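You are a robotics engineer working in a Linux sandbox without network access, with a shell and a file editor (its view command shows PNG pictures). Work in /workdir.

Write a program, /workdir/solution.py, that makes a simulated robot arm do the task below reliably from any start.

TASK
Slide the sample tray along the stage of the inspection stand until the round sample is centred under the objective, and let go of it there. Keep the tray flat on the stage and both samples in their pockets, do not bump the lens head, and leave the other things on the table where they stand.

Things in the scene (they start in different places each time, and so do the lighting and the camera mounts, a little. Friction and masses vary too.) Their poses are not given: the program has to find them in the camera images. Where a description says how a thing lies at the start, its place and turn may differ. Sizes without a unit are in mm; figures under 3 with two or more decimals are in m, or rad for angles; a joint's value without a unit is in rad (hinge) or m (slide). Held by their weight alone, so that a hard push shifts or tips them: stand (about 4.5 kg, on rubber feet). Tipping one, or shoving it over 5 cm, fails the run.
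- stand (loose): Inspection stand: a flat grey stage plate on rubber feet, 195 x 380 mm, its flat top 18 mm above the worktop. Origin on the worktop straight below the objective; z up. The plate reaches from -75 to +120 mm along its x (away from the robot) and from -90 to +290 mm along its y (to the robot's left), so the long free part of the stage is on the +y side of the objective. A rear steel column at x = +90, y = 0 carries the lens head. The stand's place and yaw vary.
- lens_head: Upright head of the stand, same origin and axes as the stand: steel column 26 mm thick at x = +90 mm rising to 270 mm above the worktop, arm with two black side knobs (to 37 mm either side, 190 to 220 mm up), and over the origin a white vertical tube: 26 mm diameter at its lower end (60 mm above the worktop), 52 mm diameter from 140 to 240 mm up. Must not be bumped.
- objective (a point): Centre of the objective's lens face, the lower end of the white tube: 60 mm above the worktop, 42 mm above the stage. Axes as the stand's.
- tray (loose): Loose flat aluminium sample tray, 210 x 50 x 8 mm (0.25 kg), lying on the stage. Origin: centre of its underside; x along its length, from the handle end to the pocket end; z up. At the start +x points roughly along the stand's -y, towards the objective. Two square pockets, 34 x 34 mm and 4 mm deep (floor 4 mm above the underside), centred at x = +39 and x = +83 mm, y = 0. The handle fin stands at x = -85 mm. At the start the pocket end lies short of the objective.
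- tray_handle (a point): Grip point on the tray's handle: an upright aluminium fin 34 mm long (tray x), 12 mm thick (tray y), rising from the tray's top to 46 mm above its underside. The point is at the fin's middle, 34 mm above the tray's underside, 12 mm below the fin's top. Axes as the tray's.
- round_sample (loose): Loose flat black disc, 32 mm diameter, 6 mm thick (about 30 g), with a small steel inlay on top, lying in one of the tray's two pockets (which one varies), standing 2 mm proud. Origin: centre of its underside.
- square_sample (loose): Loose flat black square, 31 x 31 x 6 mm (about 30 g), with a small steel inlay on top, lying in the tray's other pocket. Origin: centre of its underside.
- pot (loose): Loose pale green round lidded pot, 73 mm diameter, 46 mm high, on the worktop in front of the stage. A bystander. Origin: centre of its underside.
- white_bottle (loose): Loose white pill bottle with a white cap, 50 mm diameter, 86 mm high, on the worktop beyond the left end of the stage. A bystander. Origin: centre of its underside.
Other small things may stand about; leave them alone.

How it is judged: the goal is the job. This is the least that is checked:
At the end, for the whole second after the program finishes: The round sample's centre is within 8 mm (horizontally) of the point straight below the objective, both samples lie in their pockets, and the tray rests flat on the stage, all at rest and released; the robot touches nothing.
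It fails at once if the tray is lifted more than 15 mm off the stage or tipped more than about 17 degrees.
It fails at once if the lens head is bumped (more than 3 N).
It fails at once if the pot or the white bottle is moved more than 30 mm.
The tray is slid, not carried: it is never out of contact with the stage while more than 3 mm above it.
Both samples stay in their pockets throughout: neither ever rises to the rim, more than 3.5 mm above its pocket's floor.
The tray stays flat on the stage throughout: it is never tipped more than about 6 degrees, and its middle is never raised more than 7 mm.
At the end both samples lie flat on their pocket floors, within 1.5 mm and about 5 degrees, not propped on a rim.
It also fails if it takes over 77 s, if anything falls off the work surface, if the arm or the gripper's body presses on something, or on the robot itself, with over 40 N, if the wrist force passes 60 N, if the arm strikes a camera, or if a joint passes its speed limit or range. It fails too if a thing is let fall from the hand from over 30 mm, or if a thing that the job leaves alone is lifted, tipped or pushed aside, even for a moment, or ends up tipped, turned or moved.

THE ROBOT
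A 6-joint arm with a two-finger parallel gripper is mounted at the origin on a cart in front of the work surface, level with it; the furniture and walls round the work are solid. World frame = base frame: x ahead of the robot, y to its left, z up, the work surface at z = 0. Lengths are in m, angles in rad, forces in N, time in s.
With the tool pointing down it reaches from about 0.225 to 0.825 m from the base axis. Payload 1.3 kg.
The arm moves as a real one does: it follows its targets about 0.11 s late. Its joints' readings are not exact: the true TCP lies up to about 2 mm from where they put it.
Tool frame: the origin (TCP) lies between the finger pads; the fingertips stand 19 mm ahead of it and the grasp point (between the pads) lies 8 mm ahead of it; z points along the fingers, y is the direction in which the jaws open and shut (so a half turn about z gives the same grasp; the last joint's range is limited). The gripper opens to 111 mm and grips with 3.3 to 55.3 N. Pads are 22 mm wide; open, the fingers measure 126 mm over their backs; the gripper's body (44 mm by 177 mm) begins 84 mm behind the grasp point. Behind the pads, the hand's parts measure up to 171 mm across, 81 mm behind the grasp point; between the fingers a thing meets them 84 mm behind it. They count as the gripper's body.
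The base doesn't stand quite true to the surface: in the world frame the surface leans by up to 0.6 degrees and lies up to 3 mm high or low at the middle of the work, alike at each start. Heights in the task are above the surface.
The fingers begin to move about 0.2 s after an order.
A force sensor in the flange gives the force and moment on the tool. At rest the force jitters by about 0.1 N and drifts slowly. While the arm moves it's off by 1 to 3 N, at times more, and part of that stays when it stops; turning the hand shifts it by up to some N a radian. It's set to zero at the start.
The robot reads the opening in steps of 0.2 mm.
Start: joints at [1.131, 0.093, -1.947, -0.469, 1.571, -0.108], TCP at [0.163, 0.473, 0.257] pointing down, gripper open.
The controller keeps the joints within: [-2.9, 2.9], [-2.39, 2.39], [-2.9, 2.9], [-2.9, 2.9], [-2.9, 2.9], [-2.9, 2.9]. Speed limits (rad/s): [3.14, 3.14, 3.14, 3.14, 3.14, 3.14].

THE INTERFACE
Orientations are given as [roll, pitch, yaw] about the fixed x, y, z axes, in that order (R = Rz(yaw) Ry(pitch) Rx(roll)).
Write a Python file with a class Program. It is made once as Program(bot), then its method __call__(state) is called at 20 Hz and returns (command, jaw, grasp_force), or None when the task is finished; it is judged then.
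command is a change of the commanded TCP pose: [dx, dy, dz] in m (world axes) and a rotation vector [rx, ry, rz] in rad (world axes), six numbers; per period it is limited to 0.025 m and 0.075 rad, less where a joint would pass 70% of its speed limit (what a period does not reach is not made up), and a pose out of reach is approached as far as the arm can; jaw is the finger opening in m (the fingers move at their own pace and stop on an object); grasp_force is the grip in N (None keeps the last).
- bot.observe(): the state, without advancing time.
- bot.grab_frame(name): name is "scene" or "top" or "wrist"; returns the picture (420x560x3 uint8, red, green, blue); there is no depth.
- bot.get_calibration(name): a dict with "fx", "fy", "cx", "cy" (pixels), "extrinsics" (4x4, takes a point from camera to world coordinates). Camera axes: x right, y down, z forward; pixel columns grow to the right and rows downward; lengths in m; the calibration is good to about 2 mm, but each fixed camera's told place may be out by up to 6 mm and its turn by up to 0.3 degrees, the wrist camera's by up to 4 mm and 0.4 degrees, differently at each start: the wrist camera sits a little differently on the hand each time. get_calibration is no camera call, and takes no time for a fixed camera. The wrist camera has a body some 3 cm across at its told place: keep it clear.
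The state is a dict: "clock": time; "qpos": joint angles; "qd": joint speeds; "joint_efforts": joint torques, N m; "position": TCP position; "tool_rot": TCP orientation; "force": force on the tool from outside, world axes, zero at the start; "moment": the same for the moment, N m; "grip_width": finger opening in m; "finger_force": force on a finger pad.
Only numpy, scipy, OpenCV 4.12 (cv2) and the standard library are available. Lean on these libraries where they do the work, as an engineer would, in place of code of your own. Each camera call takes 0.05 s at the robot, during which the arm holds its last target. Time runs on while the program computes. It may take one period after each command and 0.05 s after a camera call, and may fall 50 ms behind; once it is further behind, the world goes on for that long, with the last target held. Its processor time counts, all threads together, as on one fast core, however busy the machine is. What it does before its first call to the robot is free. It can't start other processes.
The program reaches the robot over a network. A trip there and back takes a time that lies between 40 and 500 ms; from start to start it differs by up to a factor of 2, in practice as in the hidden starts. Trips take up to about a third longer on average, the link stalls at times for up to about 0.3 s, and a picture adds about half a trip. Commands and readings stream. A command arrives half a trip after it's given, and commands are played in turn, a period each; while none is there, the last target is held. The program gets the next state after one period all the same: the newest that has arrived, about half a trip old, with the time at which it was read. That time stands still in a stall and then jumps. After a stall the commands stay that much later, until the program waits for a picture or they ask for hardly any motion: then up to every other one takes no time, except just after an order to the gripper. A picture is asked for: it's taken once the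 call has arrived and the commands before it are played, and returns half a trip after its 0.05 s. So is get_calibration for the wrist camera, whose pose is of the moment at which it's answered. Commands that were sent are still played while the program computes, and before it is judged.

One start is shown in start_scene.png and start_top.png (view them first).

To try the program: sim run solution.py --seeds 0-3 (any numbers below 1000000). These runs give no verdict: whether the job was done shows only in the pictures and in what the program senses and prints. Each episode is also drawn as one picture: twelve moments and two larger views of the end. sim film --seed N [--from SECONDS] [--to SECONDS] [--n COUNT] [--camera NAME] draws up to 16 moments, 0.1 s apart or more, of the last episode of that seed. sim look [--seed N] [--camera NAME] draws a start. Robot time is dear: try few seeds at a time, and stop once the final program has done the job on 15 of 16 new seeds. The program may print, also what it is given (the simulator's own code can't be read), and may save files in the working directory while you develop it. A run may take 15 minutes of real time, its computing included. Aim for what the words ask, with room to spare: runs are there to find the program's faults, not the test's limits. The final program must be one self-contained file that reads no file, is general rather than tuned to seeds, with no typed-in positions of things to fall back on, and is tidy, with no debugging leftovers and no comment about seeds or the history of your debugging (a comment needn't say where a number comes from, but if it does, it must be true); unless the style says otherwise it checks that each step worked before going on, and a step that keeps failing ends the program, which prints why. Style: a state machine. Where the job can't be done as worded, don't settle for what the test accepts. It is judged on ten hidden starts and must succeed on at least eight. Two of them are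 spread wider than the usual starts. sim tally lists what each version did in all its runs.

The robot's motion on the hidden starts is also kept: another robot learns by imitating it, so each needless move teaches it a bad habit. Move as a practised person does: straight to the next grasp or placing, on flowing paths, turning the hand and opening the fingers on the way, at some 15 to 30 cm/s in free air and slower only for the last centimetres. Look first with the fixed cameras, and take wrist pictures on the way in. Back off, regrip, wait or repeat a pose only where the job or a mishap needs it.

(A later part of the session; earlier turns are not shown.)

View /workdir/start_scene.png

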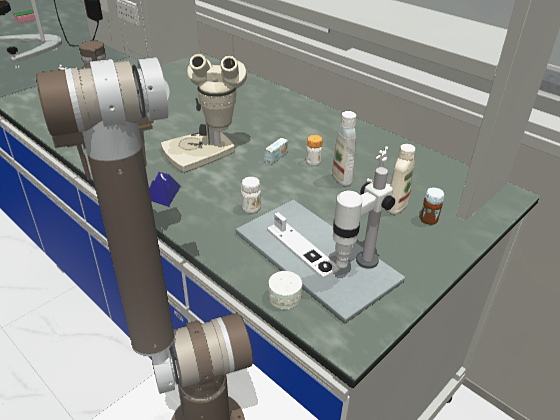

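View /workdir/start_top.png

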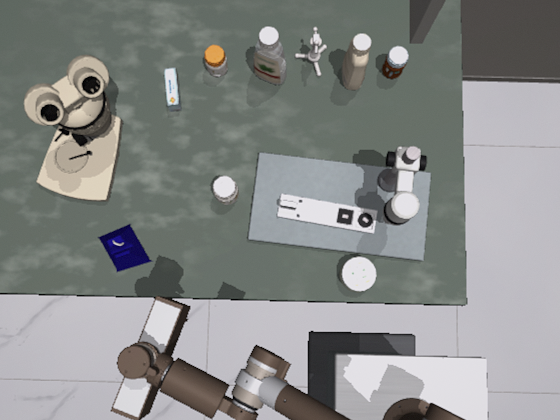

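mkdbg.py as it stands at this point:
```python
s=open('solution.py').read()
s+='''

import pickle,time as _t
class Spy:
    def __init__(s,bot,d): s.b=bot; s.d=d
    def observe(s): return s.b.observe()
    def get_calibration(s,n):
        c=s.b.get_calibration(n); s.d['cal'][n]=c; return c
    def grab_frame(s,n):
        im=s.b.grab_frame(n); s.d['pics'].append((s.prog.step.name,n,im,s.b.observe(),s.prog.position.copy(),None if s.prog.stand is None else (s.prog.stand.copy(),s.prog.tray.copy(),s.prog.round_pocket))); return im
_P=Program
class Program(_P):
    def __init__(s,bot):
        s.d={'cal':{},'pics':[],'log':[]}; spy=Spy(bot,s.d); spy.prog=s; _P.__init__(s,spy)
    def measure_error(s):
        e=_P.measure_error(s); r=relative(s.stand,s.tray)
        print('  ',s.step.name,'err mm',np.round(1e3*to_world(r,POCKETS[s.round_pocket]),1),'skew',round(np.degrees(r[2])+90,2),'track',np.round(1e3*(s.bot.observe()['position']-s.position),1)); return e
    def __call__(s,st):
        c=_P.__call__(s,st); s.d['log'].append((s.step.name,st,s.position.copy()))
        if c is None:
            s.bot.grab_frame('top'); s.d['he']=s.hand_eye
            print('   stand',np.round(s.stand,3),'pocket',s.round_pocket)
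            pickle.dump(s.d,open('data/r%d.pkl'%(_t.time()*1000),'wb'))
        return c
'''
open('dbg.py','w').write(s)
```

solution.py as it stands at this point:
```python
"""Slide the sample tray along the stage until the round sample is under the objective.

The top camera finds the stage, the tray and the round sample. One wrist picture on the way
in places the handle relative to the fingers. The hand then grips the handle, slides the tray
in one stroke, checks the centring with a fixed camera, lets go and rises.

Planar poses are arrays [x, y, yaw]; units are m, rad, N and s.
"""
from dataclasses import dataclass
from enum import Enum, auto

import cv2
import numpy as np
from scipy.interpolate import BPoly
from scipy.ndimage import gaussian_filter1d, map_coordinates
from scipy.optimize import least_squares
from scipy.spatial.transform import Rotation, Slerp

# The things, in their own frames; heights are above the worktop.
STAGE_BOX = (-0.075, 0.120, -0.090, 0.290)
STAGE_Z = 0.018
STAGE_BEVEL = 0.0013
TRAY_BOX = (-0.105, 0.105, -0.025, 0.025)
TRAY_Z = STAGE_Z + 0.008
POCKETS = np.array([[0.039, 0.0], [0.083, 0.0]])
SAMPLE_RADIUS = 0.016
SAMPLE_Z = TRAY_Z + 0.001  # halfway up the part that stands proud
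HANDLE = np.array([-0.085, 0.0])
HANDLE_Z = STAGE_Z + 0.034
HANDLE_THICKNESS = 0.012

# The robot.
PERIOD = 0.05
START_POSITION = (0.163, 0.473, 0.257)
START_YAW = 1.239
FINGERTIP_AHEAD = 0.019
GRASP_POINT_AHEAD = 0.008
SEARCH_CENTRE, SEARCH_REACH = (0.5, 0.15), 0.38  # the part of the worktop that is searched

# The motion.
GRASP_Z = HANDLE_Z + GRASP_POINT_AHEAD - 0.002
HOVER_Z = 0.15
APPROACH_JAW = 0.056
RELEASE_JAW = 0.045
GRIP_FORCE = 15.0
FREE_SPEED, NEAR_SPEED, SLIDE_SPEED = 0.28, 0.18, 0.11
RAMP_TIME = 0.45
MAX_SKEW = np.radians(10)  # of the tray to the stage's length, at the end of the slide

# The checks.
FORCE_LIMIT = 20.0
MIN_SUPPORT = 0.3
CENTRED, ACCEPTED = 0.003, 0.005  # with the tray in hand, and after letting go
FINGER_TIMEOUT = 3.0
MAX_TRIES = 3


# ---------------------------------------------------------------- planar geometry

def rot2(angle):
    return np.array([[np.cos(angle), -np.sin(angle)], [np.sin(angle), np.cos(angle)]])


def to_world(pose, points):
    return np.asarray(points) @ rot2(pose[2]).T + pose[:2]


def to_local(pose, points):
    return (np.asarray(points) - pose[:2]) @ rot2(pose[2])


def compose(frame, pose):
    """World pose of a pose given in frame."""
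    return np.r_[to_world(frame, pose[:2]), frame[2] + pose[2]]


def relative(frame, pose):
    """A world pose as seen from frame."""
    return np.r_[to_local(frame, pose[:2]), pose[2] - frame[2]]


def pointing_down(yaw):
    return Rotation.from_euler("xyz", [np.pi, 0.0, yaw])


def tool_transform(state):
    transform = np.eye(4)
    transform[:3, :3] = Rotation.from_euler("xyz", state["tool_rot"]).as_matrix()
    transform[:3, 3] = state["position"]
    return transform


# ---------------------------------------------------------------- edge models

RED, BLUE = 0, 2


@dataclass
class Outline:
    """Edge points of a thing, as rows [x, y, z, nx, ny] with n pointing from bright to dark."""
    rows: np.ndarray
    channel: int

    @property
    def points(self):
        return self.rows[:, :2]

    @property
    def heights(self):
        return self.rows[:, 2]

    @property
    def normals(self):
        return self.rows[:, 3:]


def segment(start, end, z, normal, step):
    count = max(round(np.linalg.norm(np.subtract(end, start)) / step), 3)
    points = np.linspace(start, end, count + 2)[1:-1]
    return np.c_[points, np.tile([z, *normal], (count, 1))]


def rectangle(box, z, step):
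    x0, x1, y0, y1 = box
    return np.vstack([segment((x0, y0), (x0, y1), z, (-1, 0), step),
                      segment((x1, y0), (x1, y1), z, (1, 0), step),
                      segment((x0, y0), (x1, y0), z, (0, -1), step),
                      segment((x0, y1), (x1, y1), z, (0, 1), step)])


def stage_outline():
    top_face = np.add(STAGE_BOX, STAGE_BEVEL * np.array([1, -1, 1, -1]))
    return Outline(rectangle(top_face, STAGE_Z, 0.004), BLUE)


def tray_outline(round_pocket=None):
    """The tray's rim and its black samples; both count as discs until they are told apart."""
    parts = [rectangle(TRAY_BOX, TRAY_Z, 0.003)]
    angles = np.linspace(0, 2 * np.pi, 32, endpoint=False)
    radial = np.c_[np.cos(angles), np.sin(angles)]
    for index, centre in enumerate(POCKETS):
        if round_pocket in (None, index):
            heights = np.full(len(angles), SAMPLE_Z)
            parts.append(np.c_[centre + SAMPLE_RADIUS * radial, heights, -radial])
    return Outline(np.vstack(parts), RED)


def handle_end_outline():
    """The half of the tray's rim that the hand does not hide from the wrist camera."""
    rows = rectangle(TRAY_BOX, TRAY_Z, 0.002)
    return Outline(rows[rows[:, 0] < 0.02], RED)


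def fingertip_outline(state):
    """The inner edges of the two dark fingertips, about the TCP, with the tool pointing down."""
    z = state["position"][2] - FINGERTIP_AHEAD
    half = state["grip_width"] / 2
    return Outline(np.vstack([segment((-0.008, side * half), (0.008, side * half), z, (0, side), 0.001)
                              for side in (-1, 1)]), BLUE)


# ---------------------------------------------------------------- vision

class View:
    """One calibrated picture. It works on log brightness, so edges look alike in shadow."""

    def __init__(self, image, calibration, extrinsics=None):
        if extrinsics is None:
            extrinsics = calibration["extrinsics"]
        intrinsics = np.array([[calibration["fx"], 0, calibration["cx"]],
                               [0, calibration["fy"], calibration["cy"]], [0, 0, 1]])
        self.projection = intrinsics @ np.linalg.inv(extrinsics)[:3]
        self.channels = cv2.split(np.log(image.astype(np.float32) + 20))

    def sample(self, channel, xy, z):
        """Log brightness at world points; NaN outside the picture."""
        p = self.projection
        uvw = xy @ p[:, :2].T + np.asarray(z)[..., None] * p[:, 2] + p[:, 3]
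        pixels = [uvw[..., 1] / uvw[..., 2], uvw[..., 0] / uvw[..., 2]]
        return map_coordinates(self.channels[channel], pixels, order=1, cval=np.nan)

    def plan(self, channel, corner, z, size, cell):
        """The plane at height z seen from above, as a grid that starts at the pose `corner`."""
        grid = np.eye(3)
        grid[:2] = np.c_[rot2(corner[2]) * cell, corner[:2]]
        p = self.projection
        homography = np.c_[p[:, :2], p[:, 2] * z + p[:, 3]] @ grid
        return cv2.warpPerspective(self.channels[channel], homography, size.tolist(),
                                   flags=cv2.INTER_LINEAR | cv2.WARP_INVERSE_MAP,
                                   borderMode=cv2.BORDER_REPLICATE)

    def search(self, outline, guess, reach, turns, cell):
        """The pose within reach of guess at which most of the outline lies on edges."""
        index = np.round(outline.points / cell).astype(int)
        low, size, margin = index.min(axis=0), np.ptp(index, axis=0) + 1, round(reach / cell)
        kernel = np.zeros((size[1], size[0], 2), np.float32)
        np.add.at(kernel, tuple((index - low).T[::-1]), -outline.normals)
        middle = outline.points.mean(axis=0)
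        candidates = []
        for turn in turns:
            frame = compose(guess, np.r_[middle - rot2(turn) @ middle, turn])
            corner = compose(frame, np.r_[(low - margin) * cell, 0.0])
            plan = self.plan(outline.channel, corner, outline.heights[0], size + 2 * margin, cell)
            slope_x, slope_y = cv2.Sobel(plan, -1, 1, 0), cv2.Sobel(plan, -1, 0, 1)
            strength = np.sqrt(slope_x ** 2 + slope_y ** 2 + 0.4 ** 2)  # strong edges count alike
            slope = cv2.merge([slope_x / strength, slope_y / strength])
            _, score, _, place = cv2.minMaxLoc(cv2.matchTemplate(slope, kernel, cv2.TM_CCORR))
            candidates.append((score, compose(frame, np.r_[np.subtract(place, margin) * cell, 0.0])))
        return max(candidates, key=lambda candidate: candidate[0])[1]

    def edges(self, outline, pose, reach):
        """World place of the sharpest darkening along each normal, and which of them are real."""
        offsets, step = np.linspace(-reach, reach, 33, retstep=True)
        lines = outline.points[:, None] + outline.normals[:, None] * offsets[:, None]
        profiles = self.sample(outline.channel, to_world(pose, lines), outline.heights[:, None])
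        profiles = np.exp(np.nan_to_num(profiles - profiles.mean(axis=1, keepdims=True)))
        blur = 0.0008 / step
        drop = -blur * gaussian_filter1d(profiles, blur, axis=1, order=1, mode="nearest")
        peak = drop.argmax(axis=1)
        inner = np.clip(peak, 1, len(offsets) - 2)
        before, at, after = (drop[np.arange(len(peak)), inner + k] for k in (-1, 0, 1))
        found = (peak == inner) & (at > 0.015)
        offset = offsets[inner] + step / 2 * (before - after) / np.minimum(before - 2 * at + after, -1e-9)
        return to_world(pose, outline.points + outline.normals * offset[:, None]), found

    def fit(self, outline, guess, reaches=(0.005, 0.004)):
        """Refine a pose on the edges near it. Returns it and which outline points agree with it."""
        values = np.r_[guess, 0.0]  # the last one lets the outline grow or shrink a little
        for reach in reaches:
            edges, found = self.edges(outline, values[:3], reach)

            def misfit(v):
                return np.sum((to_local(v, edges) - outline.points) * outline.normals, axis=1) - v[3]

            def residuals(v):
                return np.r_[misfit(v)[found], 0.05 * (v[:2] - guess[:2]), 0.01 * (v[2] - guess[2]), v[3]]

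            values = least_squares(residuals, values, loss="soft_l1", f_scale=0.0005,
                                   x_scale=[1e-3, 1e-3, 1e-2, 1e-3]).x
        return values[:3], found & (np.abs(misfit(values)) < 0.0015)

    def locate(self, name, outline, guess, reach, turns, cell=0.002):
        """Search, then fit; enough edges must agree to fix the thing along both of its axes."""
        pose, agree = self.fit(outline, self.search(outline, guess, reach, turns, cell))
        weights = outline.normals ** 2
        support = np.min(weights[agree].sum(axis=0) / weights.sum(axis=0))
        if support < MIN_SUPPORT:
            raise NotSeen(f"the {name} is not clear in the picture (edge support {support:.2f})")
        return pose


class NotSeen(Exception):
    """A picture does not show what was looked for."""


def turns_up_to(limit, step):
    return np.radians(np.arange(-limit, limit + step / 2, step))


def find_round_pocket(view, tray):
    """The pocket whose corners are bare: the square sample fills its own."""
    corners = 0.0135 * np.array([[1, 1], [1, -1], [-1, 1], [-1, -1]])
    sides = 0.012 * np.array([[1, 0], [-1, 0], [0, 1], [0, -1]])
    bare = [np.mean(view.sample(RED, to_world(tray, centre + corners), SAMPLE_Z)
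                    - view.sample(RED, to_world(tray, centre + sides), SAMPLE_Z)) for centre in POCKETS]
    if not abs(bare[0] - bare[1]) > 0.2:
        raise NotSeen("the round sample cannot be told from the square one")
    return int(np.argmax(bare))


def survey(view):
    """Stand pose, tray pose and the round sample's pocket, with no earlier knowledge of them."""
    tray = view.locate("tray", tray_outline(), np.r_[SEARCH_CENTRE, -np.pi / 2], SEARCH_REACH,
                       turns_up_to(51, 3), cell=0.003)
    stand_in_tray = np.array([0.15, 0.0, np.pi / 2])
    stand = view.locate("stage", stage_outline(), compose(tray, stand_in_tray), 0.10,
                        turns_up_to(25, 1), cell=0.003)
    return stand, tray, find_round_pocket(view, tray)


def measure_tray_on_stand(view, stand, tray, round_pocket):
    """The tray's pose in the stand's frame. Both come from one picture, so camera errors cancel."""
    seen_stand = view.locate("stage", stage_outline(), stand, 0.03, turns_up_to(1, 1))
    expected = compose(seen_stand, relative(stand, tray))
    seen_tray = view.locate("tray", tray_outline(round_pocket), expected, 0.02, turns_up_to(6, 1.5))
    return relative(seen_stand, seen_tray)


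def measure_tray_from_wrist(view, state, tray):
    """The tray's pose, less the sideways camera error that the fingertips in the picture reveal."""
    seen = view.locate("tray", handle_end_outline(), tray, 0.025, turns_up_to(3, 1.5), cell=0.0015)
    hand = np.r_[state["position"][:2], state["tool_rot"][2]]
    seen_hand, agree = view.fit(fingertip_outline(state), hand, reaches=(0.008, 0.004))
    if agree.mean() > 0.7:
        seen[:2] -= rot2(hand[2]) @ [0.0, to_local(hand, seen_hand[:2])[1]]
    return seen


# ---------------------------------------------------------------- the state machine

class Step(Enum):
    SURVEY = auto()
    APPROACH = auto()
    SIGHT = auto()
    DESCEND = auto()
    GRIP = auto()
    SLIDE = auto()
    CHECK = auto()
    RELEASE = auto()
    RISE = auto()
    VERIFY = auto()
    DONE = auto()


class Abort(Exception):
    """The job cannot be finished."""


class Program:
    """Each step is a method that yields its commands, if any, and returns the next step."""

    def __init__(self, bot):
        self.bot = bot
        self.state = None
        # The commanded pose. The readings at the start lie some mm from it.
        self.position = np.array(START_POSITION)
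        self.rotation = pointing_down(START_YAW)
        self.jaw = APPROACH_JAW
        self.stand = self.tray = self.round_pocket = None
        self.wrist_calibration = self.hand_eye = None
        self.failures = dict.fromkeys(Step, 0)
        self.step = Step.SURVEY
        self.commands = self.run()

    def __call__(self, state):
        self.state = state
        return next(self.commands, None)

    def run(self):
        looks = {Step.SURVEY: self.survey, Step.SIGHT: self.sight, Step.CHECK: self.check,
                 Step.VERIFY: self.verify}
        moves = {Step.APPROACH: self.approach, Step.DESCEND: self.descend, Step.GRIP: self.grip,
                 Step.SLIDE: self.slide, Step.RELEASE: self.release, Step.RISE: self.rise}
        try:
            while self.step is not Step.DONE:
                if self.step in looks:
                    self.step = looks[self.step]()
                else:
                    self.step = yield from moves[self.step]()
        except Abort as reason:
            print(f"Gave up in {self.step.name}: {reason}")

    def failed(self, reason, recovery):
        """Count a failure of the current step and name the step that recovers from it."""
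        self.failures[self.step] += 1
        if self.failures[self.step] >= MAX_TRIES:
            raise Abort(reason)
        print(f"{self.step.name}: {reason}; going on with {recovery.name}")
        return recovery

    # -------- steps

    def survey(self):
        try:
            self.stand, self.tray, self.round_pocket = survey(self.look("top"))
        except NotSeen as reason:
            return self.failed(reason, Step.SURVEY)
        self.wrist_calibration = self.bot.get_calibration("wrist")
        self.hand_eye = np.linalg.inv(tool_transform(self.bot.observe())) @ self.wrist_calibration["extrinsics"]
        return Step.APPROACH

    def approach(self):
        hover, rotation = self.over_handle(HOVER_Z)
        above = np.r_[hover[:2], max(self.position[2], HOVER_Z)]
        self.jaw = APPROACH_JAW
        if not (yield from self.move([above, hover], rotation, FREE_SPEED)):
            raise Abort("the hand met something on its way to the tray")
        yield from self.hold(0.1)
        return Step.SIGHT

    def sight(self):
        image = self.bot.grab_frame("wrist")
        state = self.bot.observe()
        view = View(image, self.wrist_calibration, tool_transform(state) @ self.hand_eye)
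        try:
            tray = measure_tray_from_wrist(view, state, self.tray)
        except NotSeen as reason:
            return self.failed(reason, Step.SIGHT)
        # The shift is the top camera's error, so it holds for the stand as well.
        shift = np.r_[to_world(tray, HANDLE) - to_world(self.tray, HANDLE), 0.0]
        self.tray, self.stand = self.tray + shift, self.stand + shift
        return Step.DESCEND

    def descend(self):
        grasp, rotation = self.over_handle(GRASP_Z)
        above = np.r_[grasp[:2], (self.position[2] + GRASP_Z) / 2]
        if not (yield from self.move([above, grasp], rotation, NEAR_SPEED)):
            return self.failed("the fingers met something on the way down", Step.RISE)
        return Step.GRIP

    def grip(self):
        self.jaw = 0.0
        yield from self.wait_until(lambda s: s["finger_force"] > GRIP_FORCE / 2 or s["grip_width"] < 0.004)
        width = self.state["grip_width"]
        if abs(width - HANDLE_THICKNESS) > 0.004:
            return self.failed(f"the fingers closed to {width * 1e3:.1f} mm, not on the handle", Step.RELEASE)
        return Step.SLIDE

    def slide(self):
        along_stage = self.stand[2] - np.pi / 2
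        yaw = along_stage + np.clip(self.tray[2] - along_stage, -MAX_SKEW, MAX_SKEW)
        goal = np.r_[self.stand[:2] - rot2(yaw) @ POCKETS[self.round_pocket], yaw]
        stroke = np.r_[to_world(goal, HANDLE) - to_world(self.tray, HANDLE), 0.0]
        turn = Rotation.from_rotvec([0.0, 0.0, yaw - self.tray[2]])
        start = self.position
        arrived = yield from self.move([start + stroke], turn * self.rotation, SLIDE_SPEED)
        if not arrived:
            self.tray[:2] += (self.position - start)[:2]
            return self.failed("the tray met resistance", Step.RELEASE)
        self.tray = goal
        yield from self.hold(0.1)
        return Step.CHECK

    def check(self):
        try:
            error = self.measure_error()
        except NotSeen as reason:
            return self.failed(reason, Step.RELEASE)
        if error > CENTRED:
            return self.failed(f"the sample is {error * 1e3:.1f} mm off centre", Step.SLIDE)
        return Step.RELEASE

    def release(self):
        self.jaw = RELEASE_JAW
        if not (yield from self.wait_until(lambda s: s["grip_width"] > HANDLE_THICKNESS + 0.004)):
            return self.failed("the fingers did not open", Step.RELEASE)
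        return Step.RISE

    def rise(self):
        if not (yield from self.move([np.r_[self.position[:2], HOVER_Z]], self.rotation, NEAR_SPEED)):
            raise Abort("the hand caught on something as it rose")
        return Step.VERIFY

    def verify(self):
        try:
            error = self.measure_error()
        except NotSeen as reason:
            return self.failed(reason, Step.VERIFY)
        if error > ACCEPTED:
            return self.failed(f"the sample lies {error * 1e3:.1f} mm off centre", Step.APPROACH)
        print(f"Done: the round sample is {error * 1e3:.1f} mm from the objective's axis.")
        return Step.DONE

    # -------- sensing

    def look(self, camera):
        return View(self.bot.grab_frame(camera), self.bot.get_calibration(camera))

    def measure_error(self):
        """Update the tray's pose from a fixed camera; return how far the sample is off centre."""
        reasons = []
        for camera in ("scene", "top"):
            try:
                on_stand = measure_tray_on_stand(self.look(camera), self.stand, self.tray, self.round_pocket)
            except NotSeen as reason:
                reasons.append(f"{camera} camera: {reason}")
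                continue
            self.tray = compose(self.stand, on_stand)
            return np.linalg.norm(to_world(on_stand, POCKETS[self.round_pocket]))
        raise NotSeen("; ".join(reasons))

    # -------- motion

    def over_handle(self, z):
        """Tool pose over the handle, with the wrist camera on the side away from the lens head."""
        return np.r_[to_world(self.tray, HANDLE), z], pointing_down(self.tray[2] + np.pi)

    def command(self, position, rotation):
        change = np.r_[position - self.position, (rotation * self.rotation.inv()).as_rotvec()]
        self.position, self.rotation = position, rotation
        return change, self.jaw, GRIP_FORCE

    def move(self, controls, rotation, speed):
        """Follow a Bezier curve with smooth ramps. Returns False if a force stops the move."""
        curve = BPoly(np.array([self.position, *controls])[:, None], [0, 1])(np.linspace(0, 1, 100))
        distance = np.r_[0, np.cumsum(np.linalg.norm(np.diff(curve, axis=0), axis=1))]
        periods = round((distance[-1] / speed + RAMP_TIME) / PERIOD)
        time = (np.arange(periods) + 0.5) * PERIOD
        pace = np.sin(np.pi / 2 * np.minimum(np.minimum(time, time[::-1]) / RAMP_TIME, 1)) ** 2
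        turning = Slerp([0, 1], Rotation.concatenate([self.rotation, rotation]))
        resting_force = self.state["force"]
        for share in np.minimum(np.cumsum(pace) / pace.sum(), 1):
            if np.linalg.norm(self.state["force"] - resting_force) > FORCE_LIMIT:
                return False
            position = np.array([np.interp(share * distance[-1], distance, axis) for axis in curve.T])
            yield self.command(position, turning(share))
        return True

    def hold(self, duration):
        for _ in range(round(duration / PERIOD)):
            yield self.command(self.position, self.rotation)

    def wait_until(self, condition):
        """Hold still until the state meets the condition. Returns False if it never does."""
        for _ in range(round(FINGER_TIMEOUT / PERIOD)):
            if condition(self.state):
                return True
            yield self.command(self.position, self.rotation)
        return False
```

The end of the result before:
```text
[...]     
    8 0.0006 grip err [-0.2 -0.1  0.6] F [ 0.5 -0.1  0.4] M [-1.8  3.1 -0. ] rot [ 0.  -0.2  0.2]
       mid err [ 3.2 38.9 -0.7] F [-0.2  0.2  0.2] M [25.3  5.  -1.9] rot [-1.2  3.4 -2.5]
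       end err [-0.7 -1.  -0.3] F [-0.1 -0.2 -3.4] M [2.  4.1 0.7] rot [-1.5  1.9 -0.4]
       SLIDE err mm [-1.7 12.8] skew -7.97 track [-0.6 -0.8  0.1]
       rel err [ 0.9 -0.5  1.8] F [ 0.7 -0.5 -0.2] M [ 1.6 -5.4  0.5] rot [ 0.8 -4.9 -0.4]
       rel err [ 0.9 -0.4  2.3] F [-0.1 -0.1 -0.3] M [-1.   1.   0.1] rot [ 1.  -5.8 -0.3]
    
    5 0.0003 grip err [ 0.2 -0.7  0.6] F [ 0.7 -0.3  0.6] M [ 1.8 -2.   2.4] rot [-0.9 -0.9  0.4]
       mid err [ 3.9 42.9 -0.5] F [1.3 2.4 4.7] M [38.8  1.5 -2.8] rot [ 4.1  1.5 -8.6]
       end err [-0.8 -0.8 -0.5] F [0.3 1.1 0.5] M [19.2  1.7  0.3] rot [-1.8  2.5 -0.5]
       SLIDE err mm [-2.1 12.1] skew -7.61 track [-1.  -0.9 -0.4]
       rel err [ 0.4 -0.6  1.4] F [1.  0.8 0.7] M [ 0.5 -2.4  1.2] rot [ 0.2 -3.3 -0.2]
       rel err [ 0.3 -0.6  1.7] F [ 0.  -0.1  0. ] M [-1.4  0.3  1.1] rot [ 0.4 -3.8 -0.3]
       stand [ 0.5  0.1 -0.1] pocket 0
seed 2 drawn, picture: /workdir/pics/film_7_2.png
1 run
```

```bash
cd /workdir; cat > ov.py <<'E'
from solution import *
import solution,pickle,glob,sys
np.set_printoptions(precision=4,suppress=True,linewidth=200)
F=sorted(glob.glob('data/r*'))
_fit=View.fit; rec=[]
def fit(s,o,g,**k):
    p,a=_fit(s,o,g,**k); rec.append((o,p,a)); return p,a
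View.fit=fit
def draw(v,im,Z=3,W=700,H=520):
    im=cv2.resize(im[...,::-1],None,fx=Z,fy=Z,interpolation=cv2.INTER_CUBIC);U=[]
    for o,p,a in rec:
        q=np.c_[to_world(p,o.points),o.heights,np.ones(len(a))]@v.projection.T; uv=(q[:,:2]/q[:,2:]+.5)*Z-.5;U.append(uv)
        for u,k in zip(uv,a): cv2.circle(im,tuple(np.round(u).astype(int)),1,(0,255,0) if k else (0,0,255),-1)
    U=np.vstack(U);c=(U.min(0)+U.max(0))/2; rec.clear()
    return cv2.getRectSubPix(im,(W,H),tuple(c))
rows=[]
for i in sys.argv[2:]:
    d=pickle.load(open(F[int(i)],'rb'));O=[]
    for step,cam,im,st,pos,est in d['pics'][:int(sys.argv[1])]:
        v=View(im,d['cal'][cam],tool_transform(st)@d['he'] if cam=='wrist' else None)
        try:
            if step=='SURVEY': s,t,k=survey(v); out=(s,t,relative(s,t))
            elif step=='SIGHT': out=(measure_tray_from_wrist(v,st,est[1]),st['position']-pos)
            else: r=measure_tray_on_stand(v,*est); out=(r,to_world(r,POCKETS[est[2]]))
        except NotSeen as e: out=e
        print(i,step,cam,out,[np.round((o.normals**2)[a].sum(0)/np.maximum((o.normals**2).sum(0),1),2) for o,p,a in rec])
        O.append(draw(v,im,2 if cam=='wrist' else 3))
    rows.append(np.hstack(O))
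cv2.imwrite('m.png',np.vstack(rows))
E
python3 ov.py 3 -1 -2 -3
```

View /workdir/m.png

```text
-1 SURVEY top (array([ 0.5067,  0.0598, -0.1238]), array([ 0.5275,  0.2109, -1.8111]), array([ 0.002 ,  0.1525, -1.6873])) [array([0.82, 0.96]), array([0.91, 0.96])]
-1 SIGHT wrist (array([ 0.5188,  0.208 , -1.8102]), array([ 0.0005, -0.001 ,  0.0013])) [array([1., 1.]), array([0.  , 0.88])]
-1 SLIDE scene (array([ 0.0007,  0.0477, -1.7232]), array([-0.0052,  0.0092])) [array([0.58, 0.49]), array([0.4 , 0.65])]
-2 SURVEY top (array([ 0.5236,  0.1259, -0.149 ]), array([ 0.554 ,  0.283 , -1.6602]), array([ 0.0067,  0.1598, -1.5112])) [array([0.88, 0.93]), array([0.9, 1. ])]
-2 SIGHT wrist (array([ 0.5488,  0.2773, -1.6558]), array([ 0.001 , -0.0005,  0.0022])) [array([1.  , 0.98]), array([0.  , 0.91])]
-2 CHECK scene the tray is not clear in the picture (edge support 0.25) [array([0.48, 0.6 ]), array([0.25, 0.59])]
-3 SURVEY top (array([0.4574, 0.0406, 0.1345]), array([ 0.4341,  0.1795, -1.4611]), array([-0.0045,  0.1408, -1.5956])) [array([0.9 , 0.94]), array([0.9 , 0.97])]
-3 SIGHT wrist (array([ 0.4345,  0.1729, -1.4572]), array([ 0.0004, -0.001 ,  0.0011])) [array([0.96, 1.  ]), array([0.  , 0.97])]
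-3 CHECK scene (array([ 0.0012,  0.0873, -1.6053]), array([-0.0016,  0.0043])) [array([0.62, 0.79]), array([0.74, 0.71])]
```

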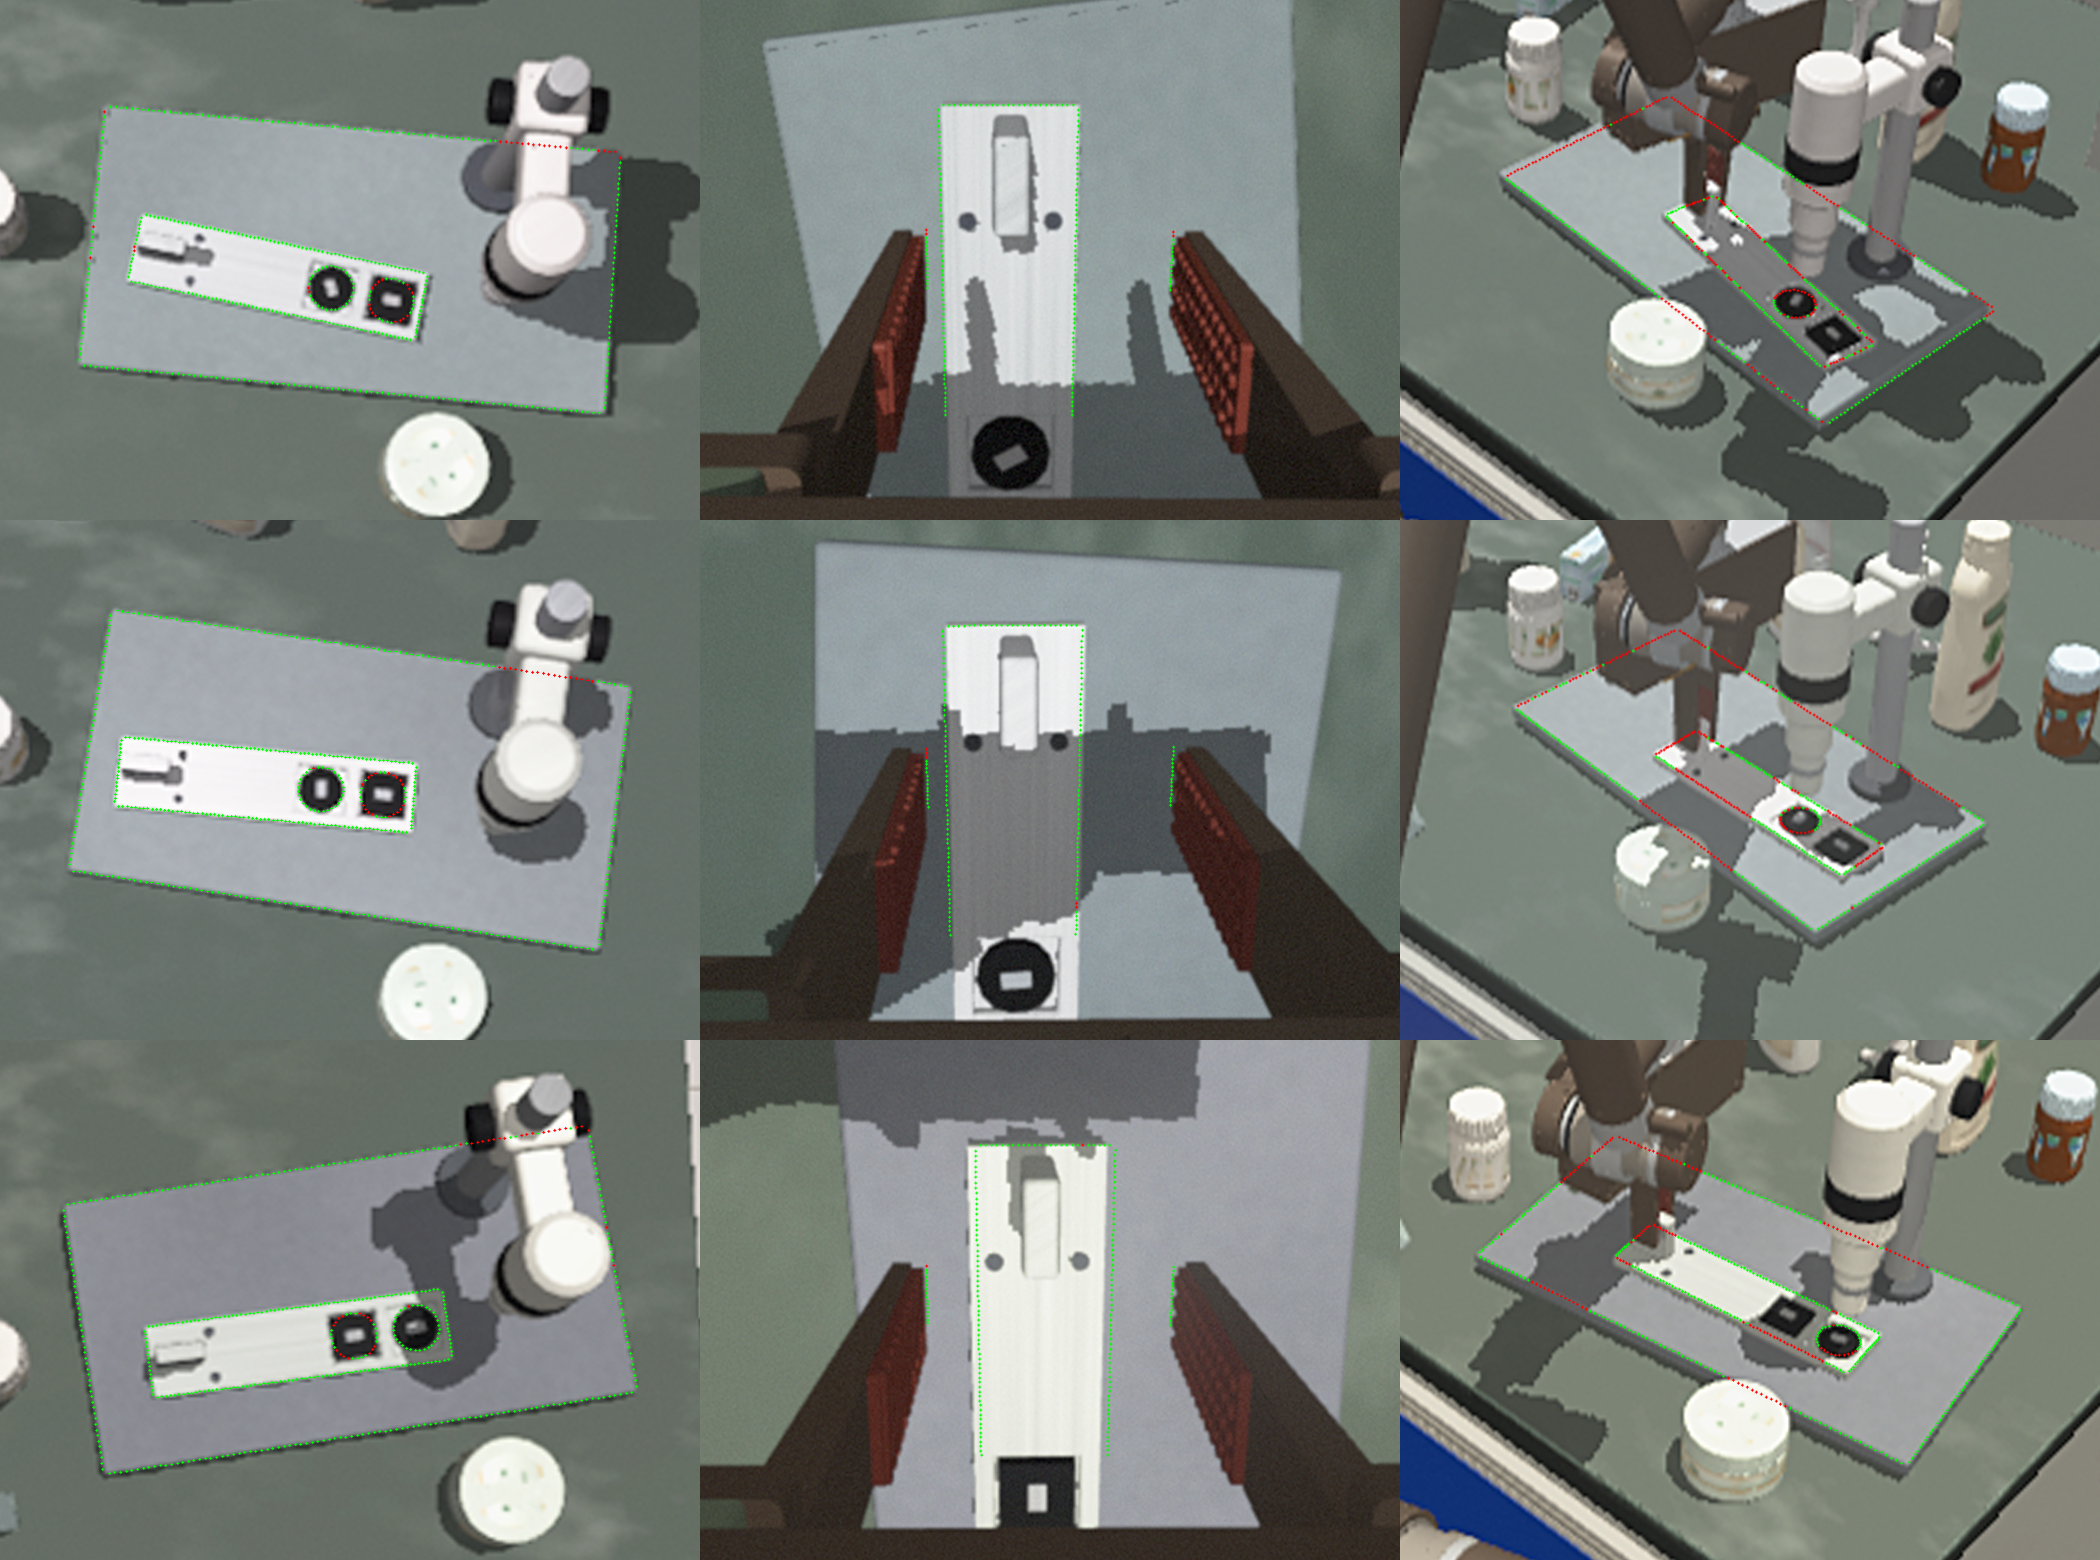

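```bash
cd /workdir; python3 - <<'E'
s=open('solution.py').read()
def sub(a,b,new):
    global s
    i=s.index(a); j=s.index(b,i); s=s[:i]+new+s[j:]
def rep(a,b):
    global s
    assert s.count(a)==1,a
    s=s.replace(a,b)
sub("def stage_outline","def handle_end_outline",'''def dark_disc(centre):
    angles = np.linspace(0, 2 * np.pi, 32, endpoint=False)
    radial = np.c_[np.cos(angles), np.sin(angles)]
    return np.c_[centre + DISC_RADIUS * radial, np.full(len(angles), SAMPLE_Z), -radial]


def dark_square(centre):
    box = np.repeat(centre, 2) + SQUARE_SIDE / 2 * np.array([-1, 1, -1, 1])
    return rectangle(box, SAMPLE_Z, 0.004) * [1, 1, 1, -1, -1]


def stage_outline():
    top_face = np.add(STAGE_BOX, STAGE_BEVEL * np.array([1, -1, 1, -1]))
    return Outline(rectangle(top_face, STAGE_Z, 0.004), BLUE)


def tray_outline():
    """The tray's rim and its samples; both count as discs, as they are not yet told apart."""
    return Outline(np.vstack([rectangle(TRAY_BOX, TRAY_Z, 0.003), *map(dark_disc, POCKETS)]), RED)


def samples_outline(round_pocket):
    return Outline(np.vstack([dark_disc(POCKETS[round_pocket]), dark_square(POCKETS[1 - round_pocket])]), RED)


''')
rep("SAMPLE_RADIUS = 0.016\n","DISC_RADIUS = 0.016\nSQUARE_SIDE = 0.031\n")
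sub("def survey(view)","def measure_tray_from_wrist",'''def find_stand_and_tray(view):
    """Both poses, from the top camera, with no earlier knowledge of them."""
    tray = view.locate("tray", tray_outline(), np.r_[SEARCH_CENTRE, -np.pi / 2], SEARCH_REACH,
                       turns_up_to(51, 3), cell=0.003)
    ahead_of_tray = compose(tray, np.array([TRAY_BOX[1], 0.0, np.pi / 2]))
    stand = view.locate("stage", stage_outline(), ahead_of_tray, 0.15, turns_up_to(25, 1), cell=0.003)
    return stand, tray


def find_round_sample(view, tray, round_pocket):
    """The round sample's centre, given roughly where the tray lies."""
    tray = view.search(samples_outline(round_pocket), tray, 0.05, turns_up_to(6, 3), cell=0.0015)
    guess = compose(tray, np.r_[POCKETS[round_pocket], 0.0])
    return view.locate("round sample", Outline(dark_disc(np.zeros(2)), RED), guess, 0.004, [0.0], cell=0.001)[:2]


''')
rep("def measure_tray_from_wrist","def find_tray_from_wrist")
rep("tray, 0.025, turns_up_to(3, 1.5)","tray, 0.025, turns_up_to(6, 1.5)")
rep("    if agree.mean() > 0.7:\n        seen[:2] -= rot2(hand[2]) @ [0.0, to_local(hand, seen_hand[:2])[1]]\n    return seen\n",
"    sideways = to_local(hand, seen_hand[:2])[1] if agree.mean() > 0.6 else 0.0\n    return seen - np.r_[rot2(hand[2]) @ [0.0, sideways], 0.0]\n")
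sub("def relative(frame","def pointing_down","")
rep("        self.wrist_calibration = self.hand_eye = None\n","        self.aim_in_scene = None  # where the scene camera will see the sample once it is centred\n        self.wrist_calibration = self.hand_eye = None\n")
sub("    def survey(self)","        self.wrist_calibration = self.bot",'''    def survey(self):
        top, scene = self.look("top"), self.look("scene")
        try:
            self.stand, self.tray = find_stand_and_tray(top)
            self.round_pocket = find_round_pocket(top, self.tray)
            self.aim_in_scene = find_round_sample(scene, self.tray, self.round_pocket) - self.off_centre()
        except NotSeen as reason:
            return self.failed(reason, Step.SURVEY)
''')
sub("            tray = measure_tray_from_wrist","        return Step.DESCEND",'''            tray = find_tray_from_wrist(view, state, self.tray)
        except NotSeen as reason:
            return self.failed(reason, Step.SIGHT)
        # The change is the fixed camera's error, so the stand moves with the sample.
        off_centre = self.off_centre()
        self.tray = tray
        self.stand[:2] += self.off_centre() - off_centre
''')
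rep("        grasp, rotation = self.over_handle(GRASP_Z)\n","        grasp, rotation = self.over_handle(GRASP_Z)\n        self.jaw = CLEAR_JAW\n")
rep("RELEASE_JAW = 0.045","CLEAR_JAW = 0.038")
rep("self.jaw = RELEASE_JAW","self.jaw = CLEAR_JAW")
rep("GRIP_FORCE = 15.0","GRIP_FORCE = 10.0  # light, so that the tray can pivot in the pads and stay flat\nSLIDE_RELIEF = 0.0003  # above the height at which it gripped, the arm does not press the tray down")
rep("HOVER_Z = 0.15\n","HOVER_Z = 0.15\nCLEAR_Z = 0.12\n")
rep("np.r_[self.position[:2], HOVER_Z]","np.r_[self.position[:2], CLEAR_Z]")
rep("        return Step.SLIDE\n\n    def slide","        yield self.command(np.r_[self.position[:2], self.state[\"position\"][2] + SLIDE_RELIEF], self.rotation)\n        return Step.SLIDE\n\n    def slide")
sub("    def measure_error","    # -------- motion",'''    def off_centre(self):
        """From the objective's axis to where the round sample is believed to be."""
        return to_world(self.tray, POCKETS[self.round_pocket]) - self.stand[:2]

    def measure_error(self):
        """Correct the tray's place with the scene camera; return how far the sample is off centre."""
        expected = self.tray + np.r_[self.aim_in_scene - self.stand[:2], 0.0]
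        error = find_round_sample(self.look("scene"), expected, self.round_pocket) - self.aim_in_scene
        self.tray[:2] += error - self.off_centre()
        return np.linalg.norm(error)

''')
open('solution.py','w').write(s)

s=open('mkdbg.py').read()
sub("        e=_P.measure_error","    def __call__","""        e=_P.measure_error(s); o=s.bot.observe()
        print('  ',s.step.name,'err mm',np.round(1e3*s.off_centre(),1),'skew',round(np.degrees(s.tray[2]-s.stand[2])+90,1),'track',np.round(1e3*(o['position']-s.position),1),'rot',np.round(1e3*(Rotation.from_euler('xyz',o['tool_rot'])*s.rotation.inv()).as_rotvec(),1)); return e
""")
rep("s.prog.round_pocket)","s.prog.round_pocket,s.prog.aim_in_scene)")
rep("            print('   stand'","""            L=s.d['log']; f0=[t['force'] for ph,t,p in L if ph=='GRIP' and t['finger_force']==0][-1]
            F=np.array([t['force']-f0 for ph,t,p in L if ph in('SLIDE','RELEASE') and t['finger_force']>3]); print('   Fz',np.round(F[::4,2],1),'Fxy max',np.round(abs(F[:,:2]).max(0),1))
            print('   stand'""")
open('mkdbg.py','w').write(s)
s=open('ov.py').read()
sub("            if step=='SURVEY'","        except","""            if step=='SURVEY' and cam=='top': s,t=find_stand_and_tray(v); k=find_round_pocket(v,t); out=(s,t,k)
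            elif step=='SURVEY': out=find_round_sample(v,t,k)-to_world(t,POCKETS[k])
            elif step=='SIGHT': out=(find_tray_from_wrist(v,st,est[1])-est[1],st['position']-pos)
            elif cam=='top':
                s2=v.locate('s',stage_outline(),s,0.01,[0]); t2=v.locate('t',tray_outline(),est[1]+s-est[0],0.015,turns_up_to(3,1.5)); out=('TOP err',1e3*(to_world(t2,POCKETS[k])-s[:2]),'stand moved',1e3*(s2-s))
            else: out=find_round_sample(v,est[1]+np.r_[est[3]-est[0][:2],0],k)-est[3]
""")
rep("        O.append(draw(v,im,2 if cam=='wrist' else 3))","        O.append(draw(v,im,1.2 if cam=='wrist' else 4 if cam=='scene' else 1.8,360,280))")
rep("rows.append(np.hstack(O))","rows.append(np.hstack((O[:4]+O[-2:])))")
open('ov.py','w').write(s)
E
python3 mkdbg.py; rm data/r*; sim run dbg.py --seeds 0-3; python3 ov.py 20 0 1 2 3
```

View /workdir/m.png

```text
seed 0: ran (13.21 s, 0.24 s of it while the program computed)
  peaks (forces smoothed over 0.04 s; joint_speed as a share of its limit): {'wrist_N': 6.96, 'joint_speed': 0.21}
  printed:
       CHECK err mm [0.4 1.4] skew 3.6 track [ 1.   1.7 -0.6] rot [ 3.9 -0.9 -2. ]
       VERIFY err mm [0.3 1.4] skew 3.6 track [-0.4 -1.1 -0.1] rot [-0.6  1.4 -1.3]
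    Done: the round sample is 1.4 mm from the objective's axis.
       Fz [-0.   0.3  0.2  0.7  6.2  7.2  6.6  6.6  6.6  6.   6.   6. ] Fxy max [1.2 3.3]
       stand [ 0.519  0.12  -0.149] pocket 0
seed 1: ran (14.97 s, 0.23 s of it while the program computed)
  peaks (forces smoothed over 0.04 s; joint_speed as a share of its limit): {'wrist_N': 7.51, 'joint_speed': 0.3}
  printed:
       CHECK err mm [-3.1  0.1] skew -1.2 track [ 0.2  1.  -0.7] rot [  2.9   2.3 -13.4]
    CHECK: the sample is 3.1 mm off centre; going on with SLIDE
       CHECK err mm [-2.4 -0.6] skew -1.2 track [-2.6  0.3 -0.7] rot [  2.9   3.1 -13.4]
       VERIFY err mm [-2.5 -0.6] skew -1.2 track [-0.3 -0.5  0.1] rot [ 0.6  1.3 -0.8]
    Done: the round sample is 2.5 mm from the objective's axis.
       Fz [0.7 0.9 1.1 1.  3.4 7.  6.3 6.2 6.2 7.2 7.3 7.5 7.3] Fxy max [2.  2.7]
       stand [0.459 0.033 0.134] pocket 1
seed 2: ran (14.46 s, 0.3 s of it while the program computed)
  peaks (forces smoothed over 0.04 s; joint_speed as a share of its limit): {'wrist_N': 7.87, 'joint_speed': 0.21}
  printed:
       CHECK err mm [-4.6  3.2] skew -6.6 track [-0.   3.4 -0.6] rot [  5.3   1.  -13.2]
    CHECK: the sample is 5.6 mm off centre; going on with SLIDE
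       CHECK err mm [-3.5 -0.3] skew -6.6 track [-3.2  3.  -0.6] rot [  5.4   2.7 -14. ]
    CHECK: the sample is 3.5 mm off centre; going on with SLIDE
       CHECK err mm [ 1.9 -3.5] skew -6.6 track [-1.2 -0.7 -0.6] rot [-0.4  3.4 -2.1]
    Gave up in CHECK: the sample is 4.0 mm off centre
       Fz [0.6 0.8 0.5 1.9 6.  7.2 7.  7.  5.8 6.5 6.5 6.3 6.4 6.5] Fxy max [1.6 3. ]
       stand [ 0.498  0.057 -0.124] pocket 0
seed 3: ran (12.79 s, 0.25 s of it while the program computed)
  peaks (forces smoothed over 0.04 s; joint_speed as a share of its limit): {'wrist_N': 7.2, 'joint_speed': 0.22}
  printed:
       CHECK err mm [-2.6  1.2] skew -5.2 track [ 0.6  1.5 -0.8] rot [  4.5   1.3 -13.2]
       VERIFY err mm [-2.6  1.2] skew -5.2 track [-0.6 -0.8 -0.1] rot [-0.4  1.4 -0.8]
    Done: the round sample is 2.8 mm from the objective's axis.
       Fz [0.3 0.7 0.6 1.3 5.6 6.6 6.3 6.5 5.9 6.1 6. ] Fxy max [0.9 3. ]
       stand [0.527 0.105 0.027] pocket 0
seed 0 drawn, picture: /workdir/pics/film_11_0.png
seed 1 drawn, picture: /workdir/pics/film_11_1.png
seed 2 drawn, picture: /workdir/pics/film_11_2.png
seed 3 drawn, picture: /workdir/pics/film_11_3.png
4 run
0 SURVEY top (array([ 0.5236,  0.1259, -0.149 ]), array([ 0.554 ,  0.283 , -1.6602]), 0) [array([0.88, 0.93]), array([0.9, 1. ])]
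0 SURVEY scene [-0.0048 -0.0019] [array([0.89, 0.92])]
0 SIGHT wrist (array([-0.005 , -0.0056,  0.0038]), array([ 0.0011, -0.0005,  0.0023])) [array([1.  , 0.98]), array([0.  , 0.91])]
0 CHECK scene [0.0004 0.0014] [array([0.93, 0.95])]
0 VERIFY scene [0.0003 0.0014] [array([0.88, 0.93])]
0 DONE top ('TOP err', array([0.0703, 1.7783]), 'stand moved', array([-0.1653,  0.067 , -0.7167])) [array([0.65, 0.9 ]), array([0.81, 0.38])]
1 SURVEY top (array([0.5301, 0.1002, 0.0267]), array([ 0.517 ,  0.2415, -1.6333]), 0) [array([0.85, 0.93]), array([0.87, 0.99])]
1 SURVEY scene [-0.0042  0.0029] [array([0.74, 0.83])]
1 SIGHT wrist (array([-0.0035,  0.0045, -0.001 ]), array([ 0.0009, -0.0017,  0.0015])) [array([1.  , 0.98]), array([0., 1.])]
1 CHECK scene [-0.0026  0.0012] [array([0.71, 0.79])]
1 VERIFY scene [-0.0026  0.0012] [array([0.79, 0.89])]
1 DONE top ('TOP err', array([-2.6833, -1.835 ]), 'stand moved', array([ 0.0934, -0.0221,  0.7461])) [array([0.63, 0.99]), array([0.52, 0.43])]
2 SURVEY top (array([0.4574, 0.0406, 0.1345]), array([ 0.4341,  0.1795, -1.4611]), 1) [array([0.9 , 0.94]), array([0.9 , 0.97])]
2 SURVEY scene [ 0.0042 -0.0087] [array([0.97, 0.9 ])]
2 SIGHT wrist (array([ 0.001 , -0.0078,  0.0038]), array([ 0.0007, -0.0015,  0.0011])) [array([0.92, 1.  ]), array([0.  , 0.97])]
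2 CHECK scene [-0.0031  0.0001] [array([0.9 , 0.92])]
2 CHECK scene [-0.0024 -0.0006] [array([0.95, 0.93])]
2 VERIFY scene [-0.0025 -0.0006] [array([0.95, 0.93])]
2 DONE top ('TOP err', array([-2.6783, -0.329 ]), 'stand moved', array([ 0.0513, -0.012 ,  0.2215])) [array([0.68, 0.96]), array([0.66, 0.63])]
3 SURVEY top (array([ 0.5067,  0.0598, -0.1238]), array([ 0.5275,  0.2109, -1.8111]), 0) [array([0.82, 0.96]), array([0.91, 0.96])]
3 SURVEY scene [-0.0098  0.003 ] [array([0.87, 0.94])]
3 SIGHT wrist (array([-0.0089, -0.0024,  0.0016]), array([ 0.0005, -0.001 ,  0.0013])) [array([1., 1.]), array([0.  , 0.88])]
3 CHECK scene [-0.0046  0.0032] [array([0.93, 0.88])]
3 CHECK scene [-0.0035 -0.0003] [array([0.9 , 0.97])]
3 CHECK scene [ 0.0019 -0.0035] [array([0.89, 0.86])]
3 CHECK top ('TOP err', array([ 5.0316, -4.2162]), 'stand moved', array([ 0.1669, -0.0302,  0.7316])) [array([0.68, 0.98]), array([0.77, 0.47])]
```

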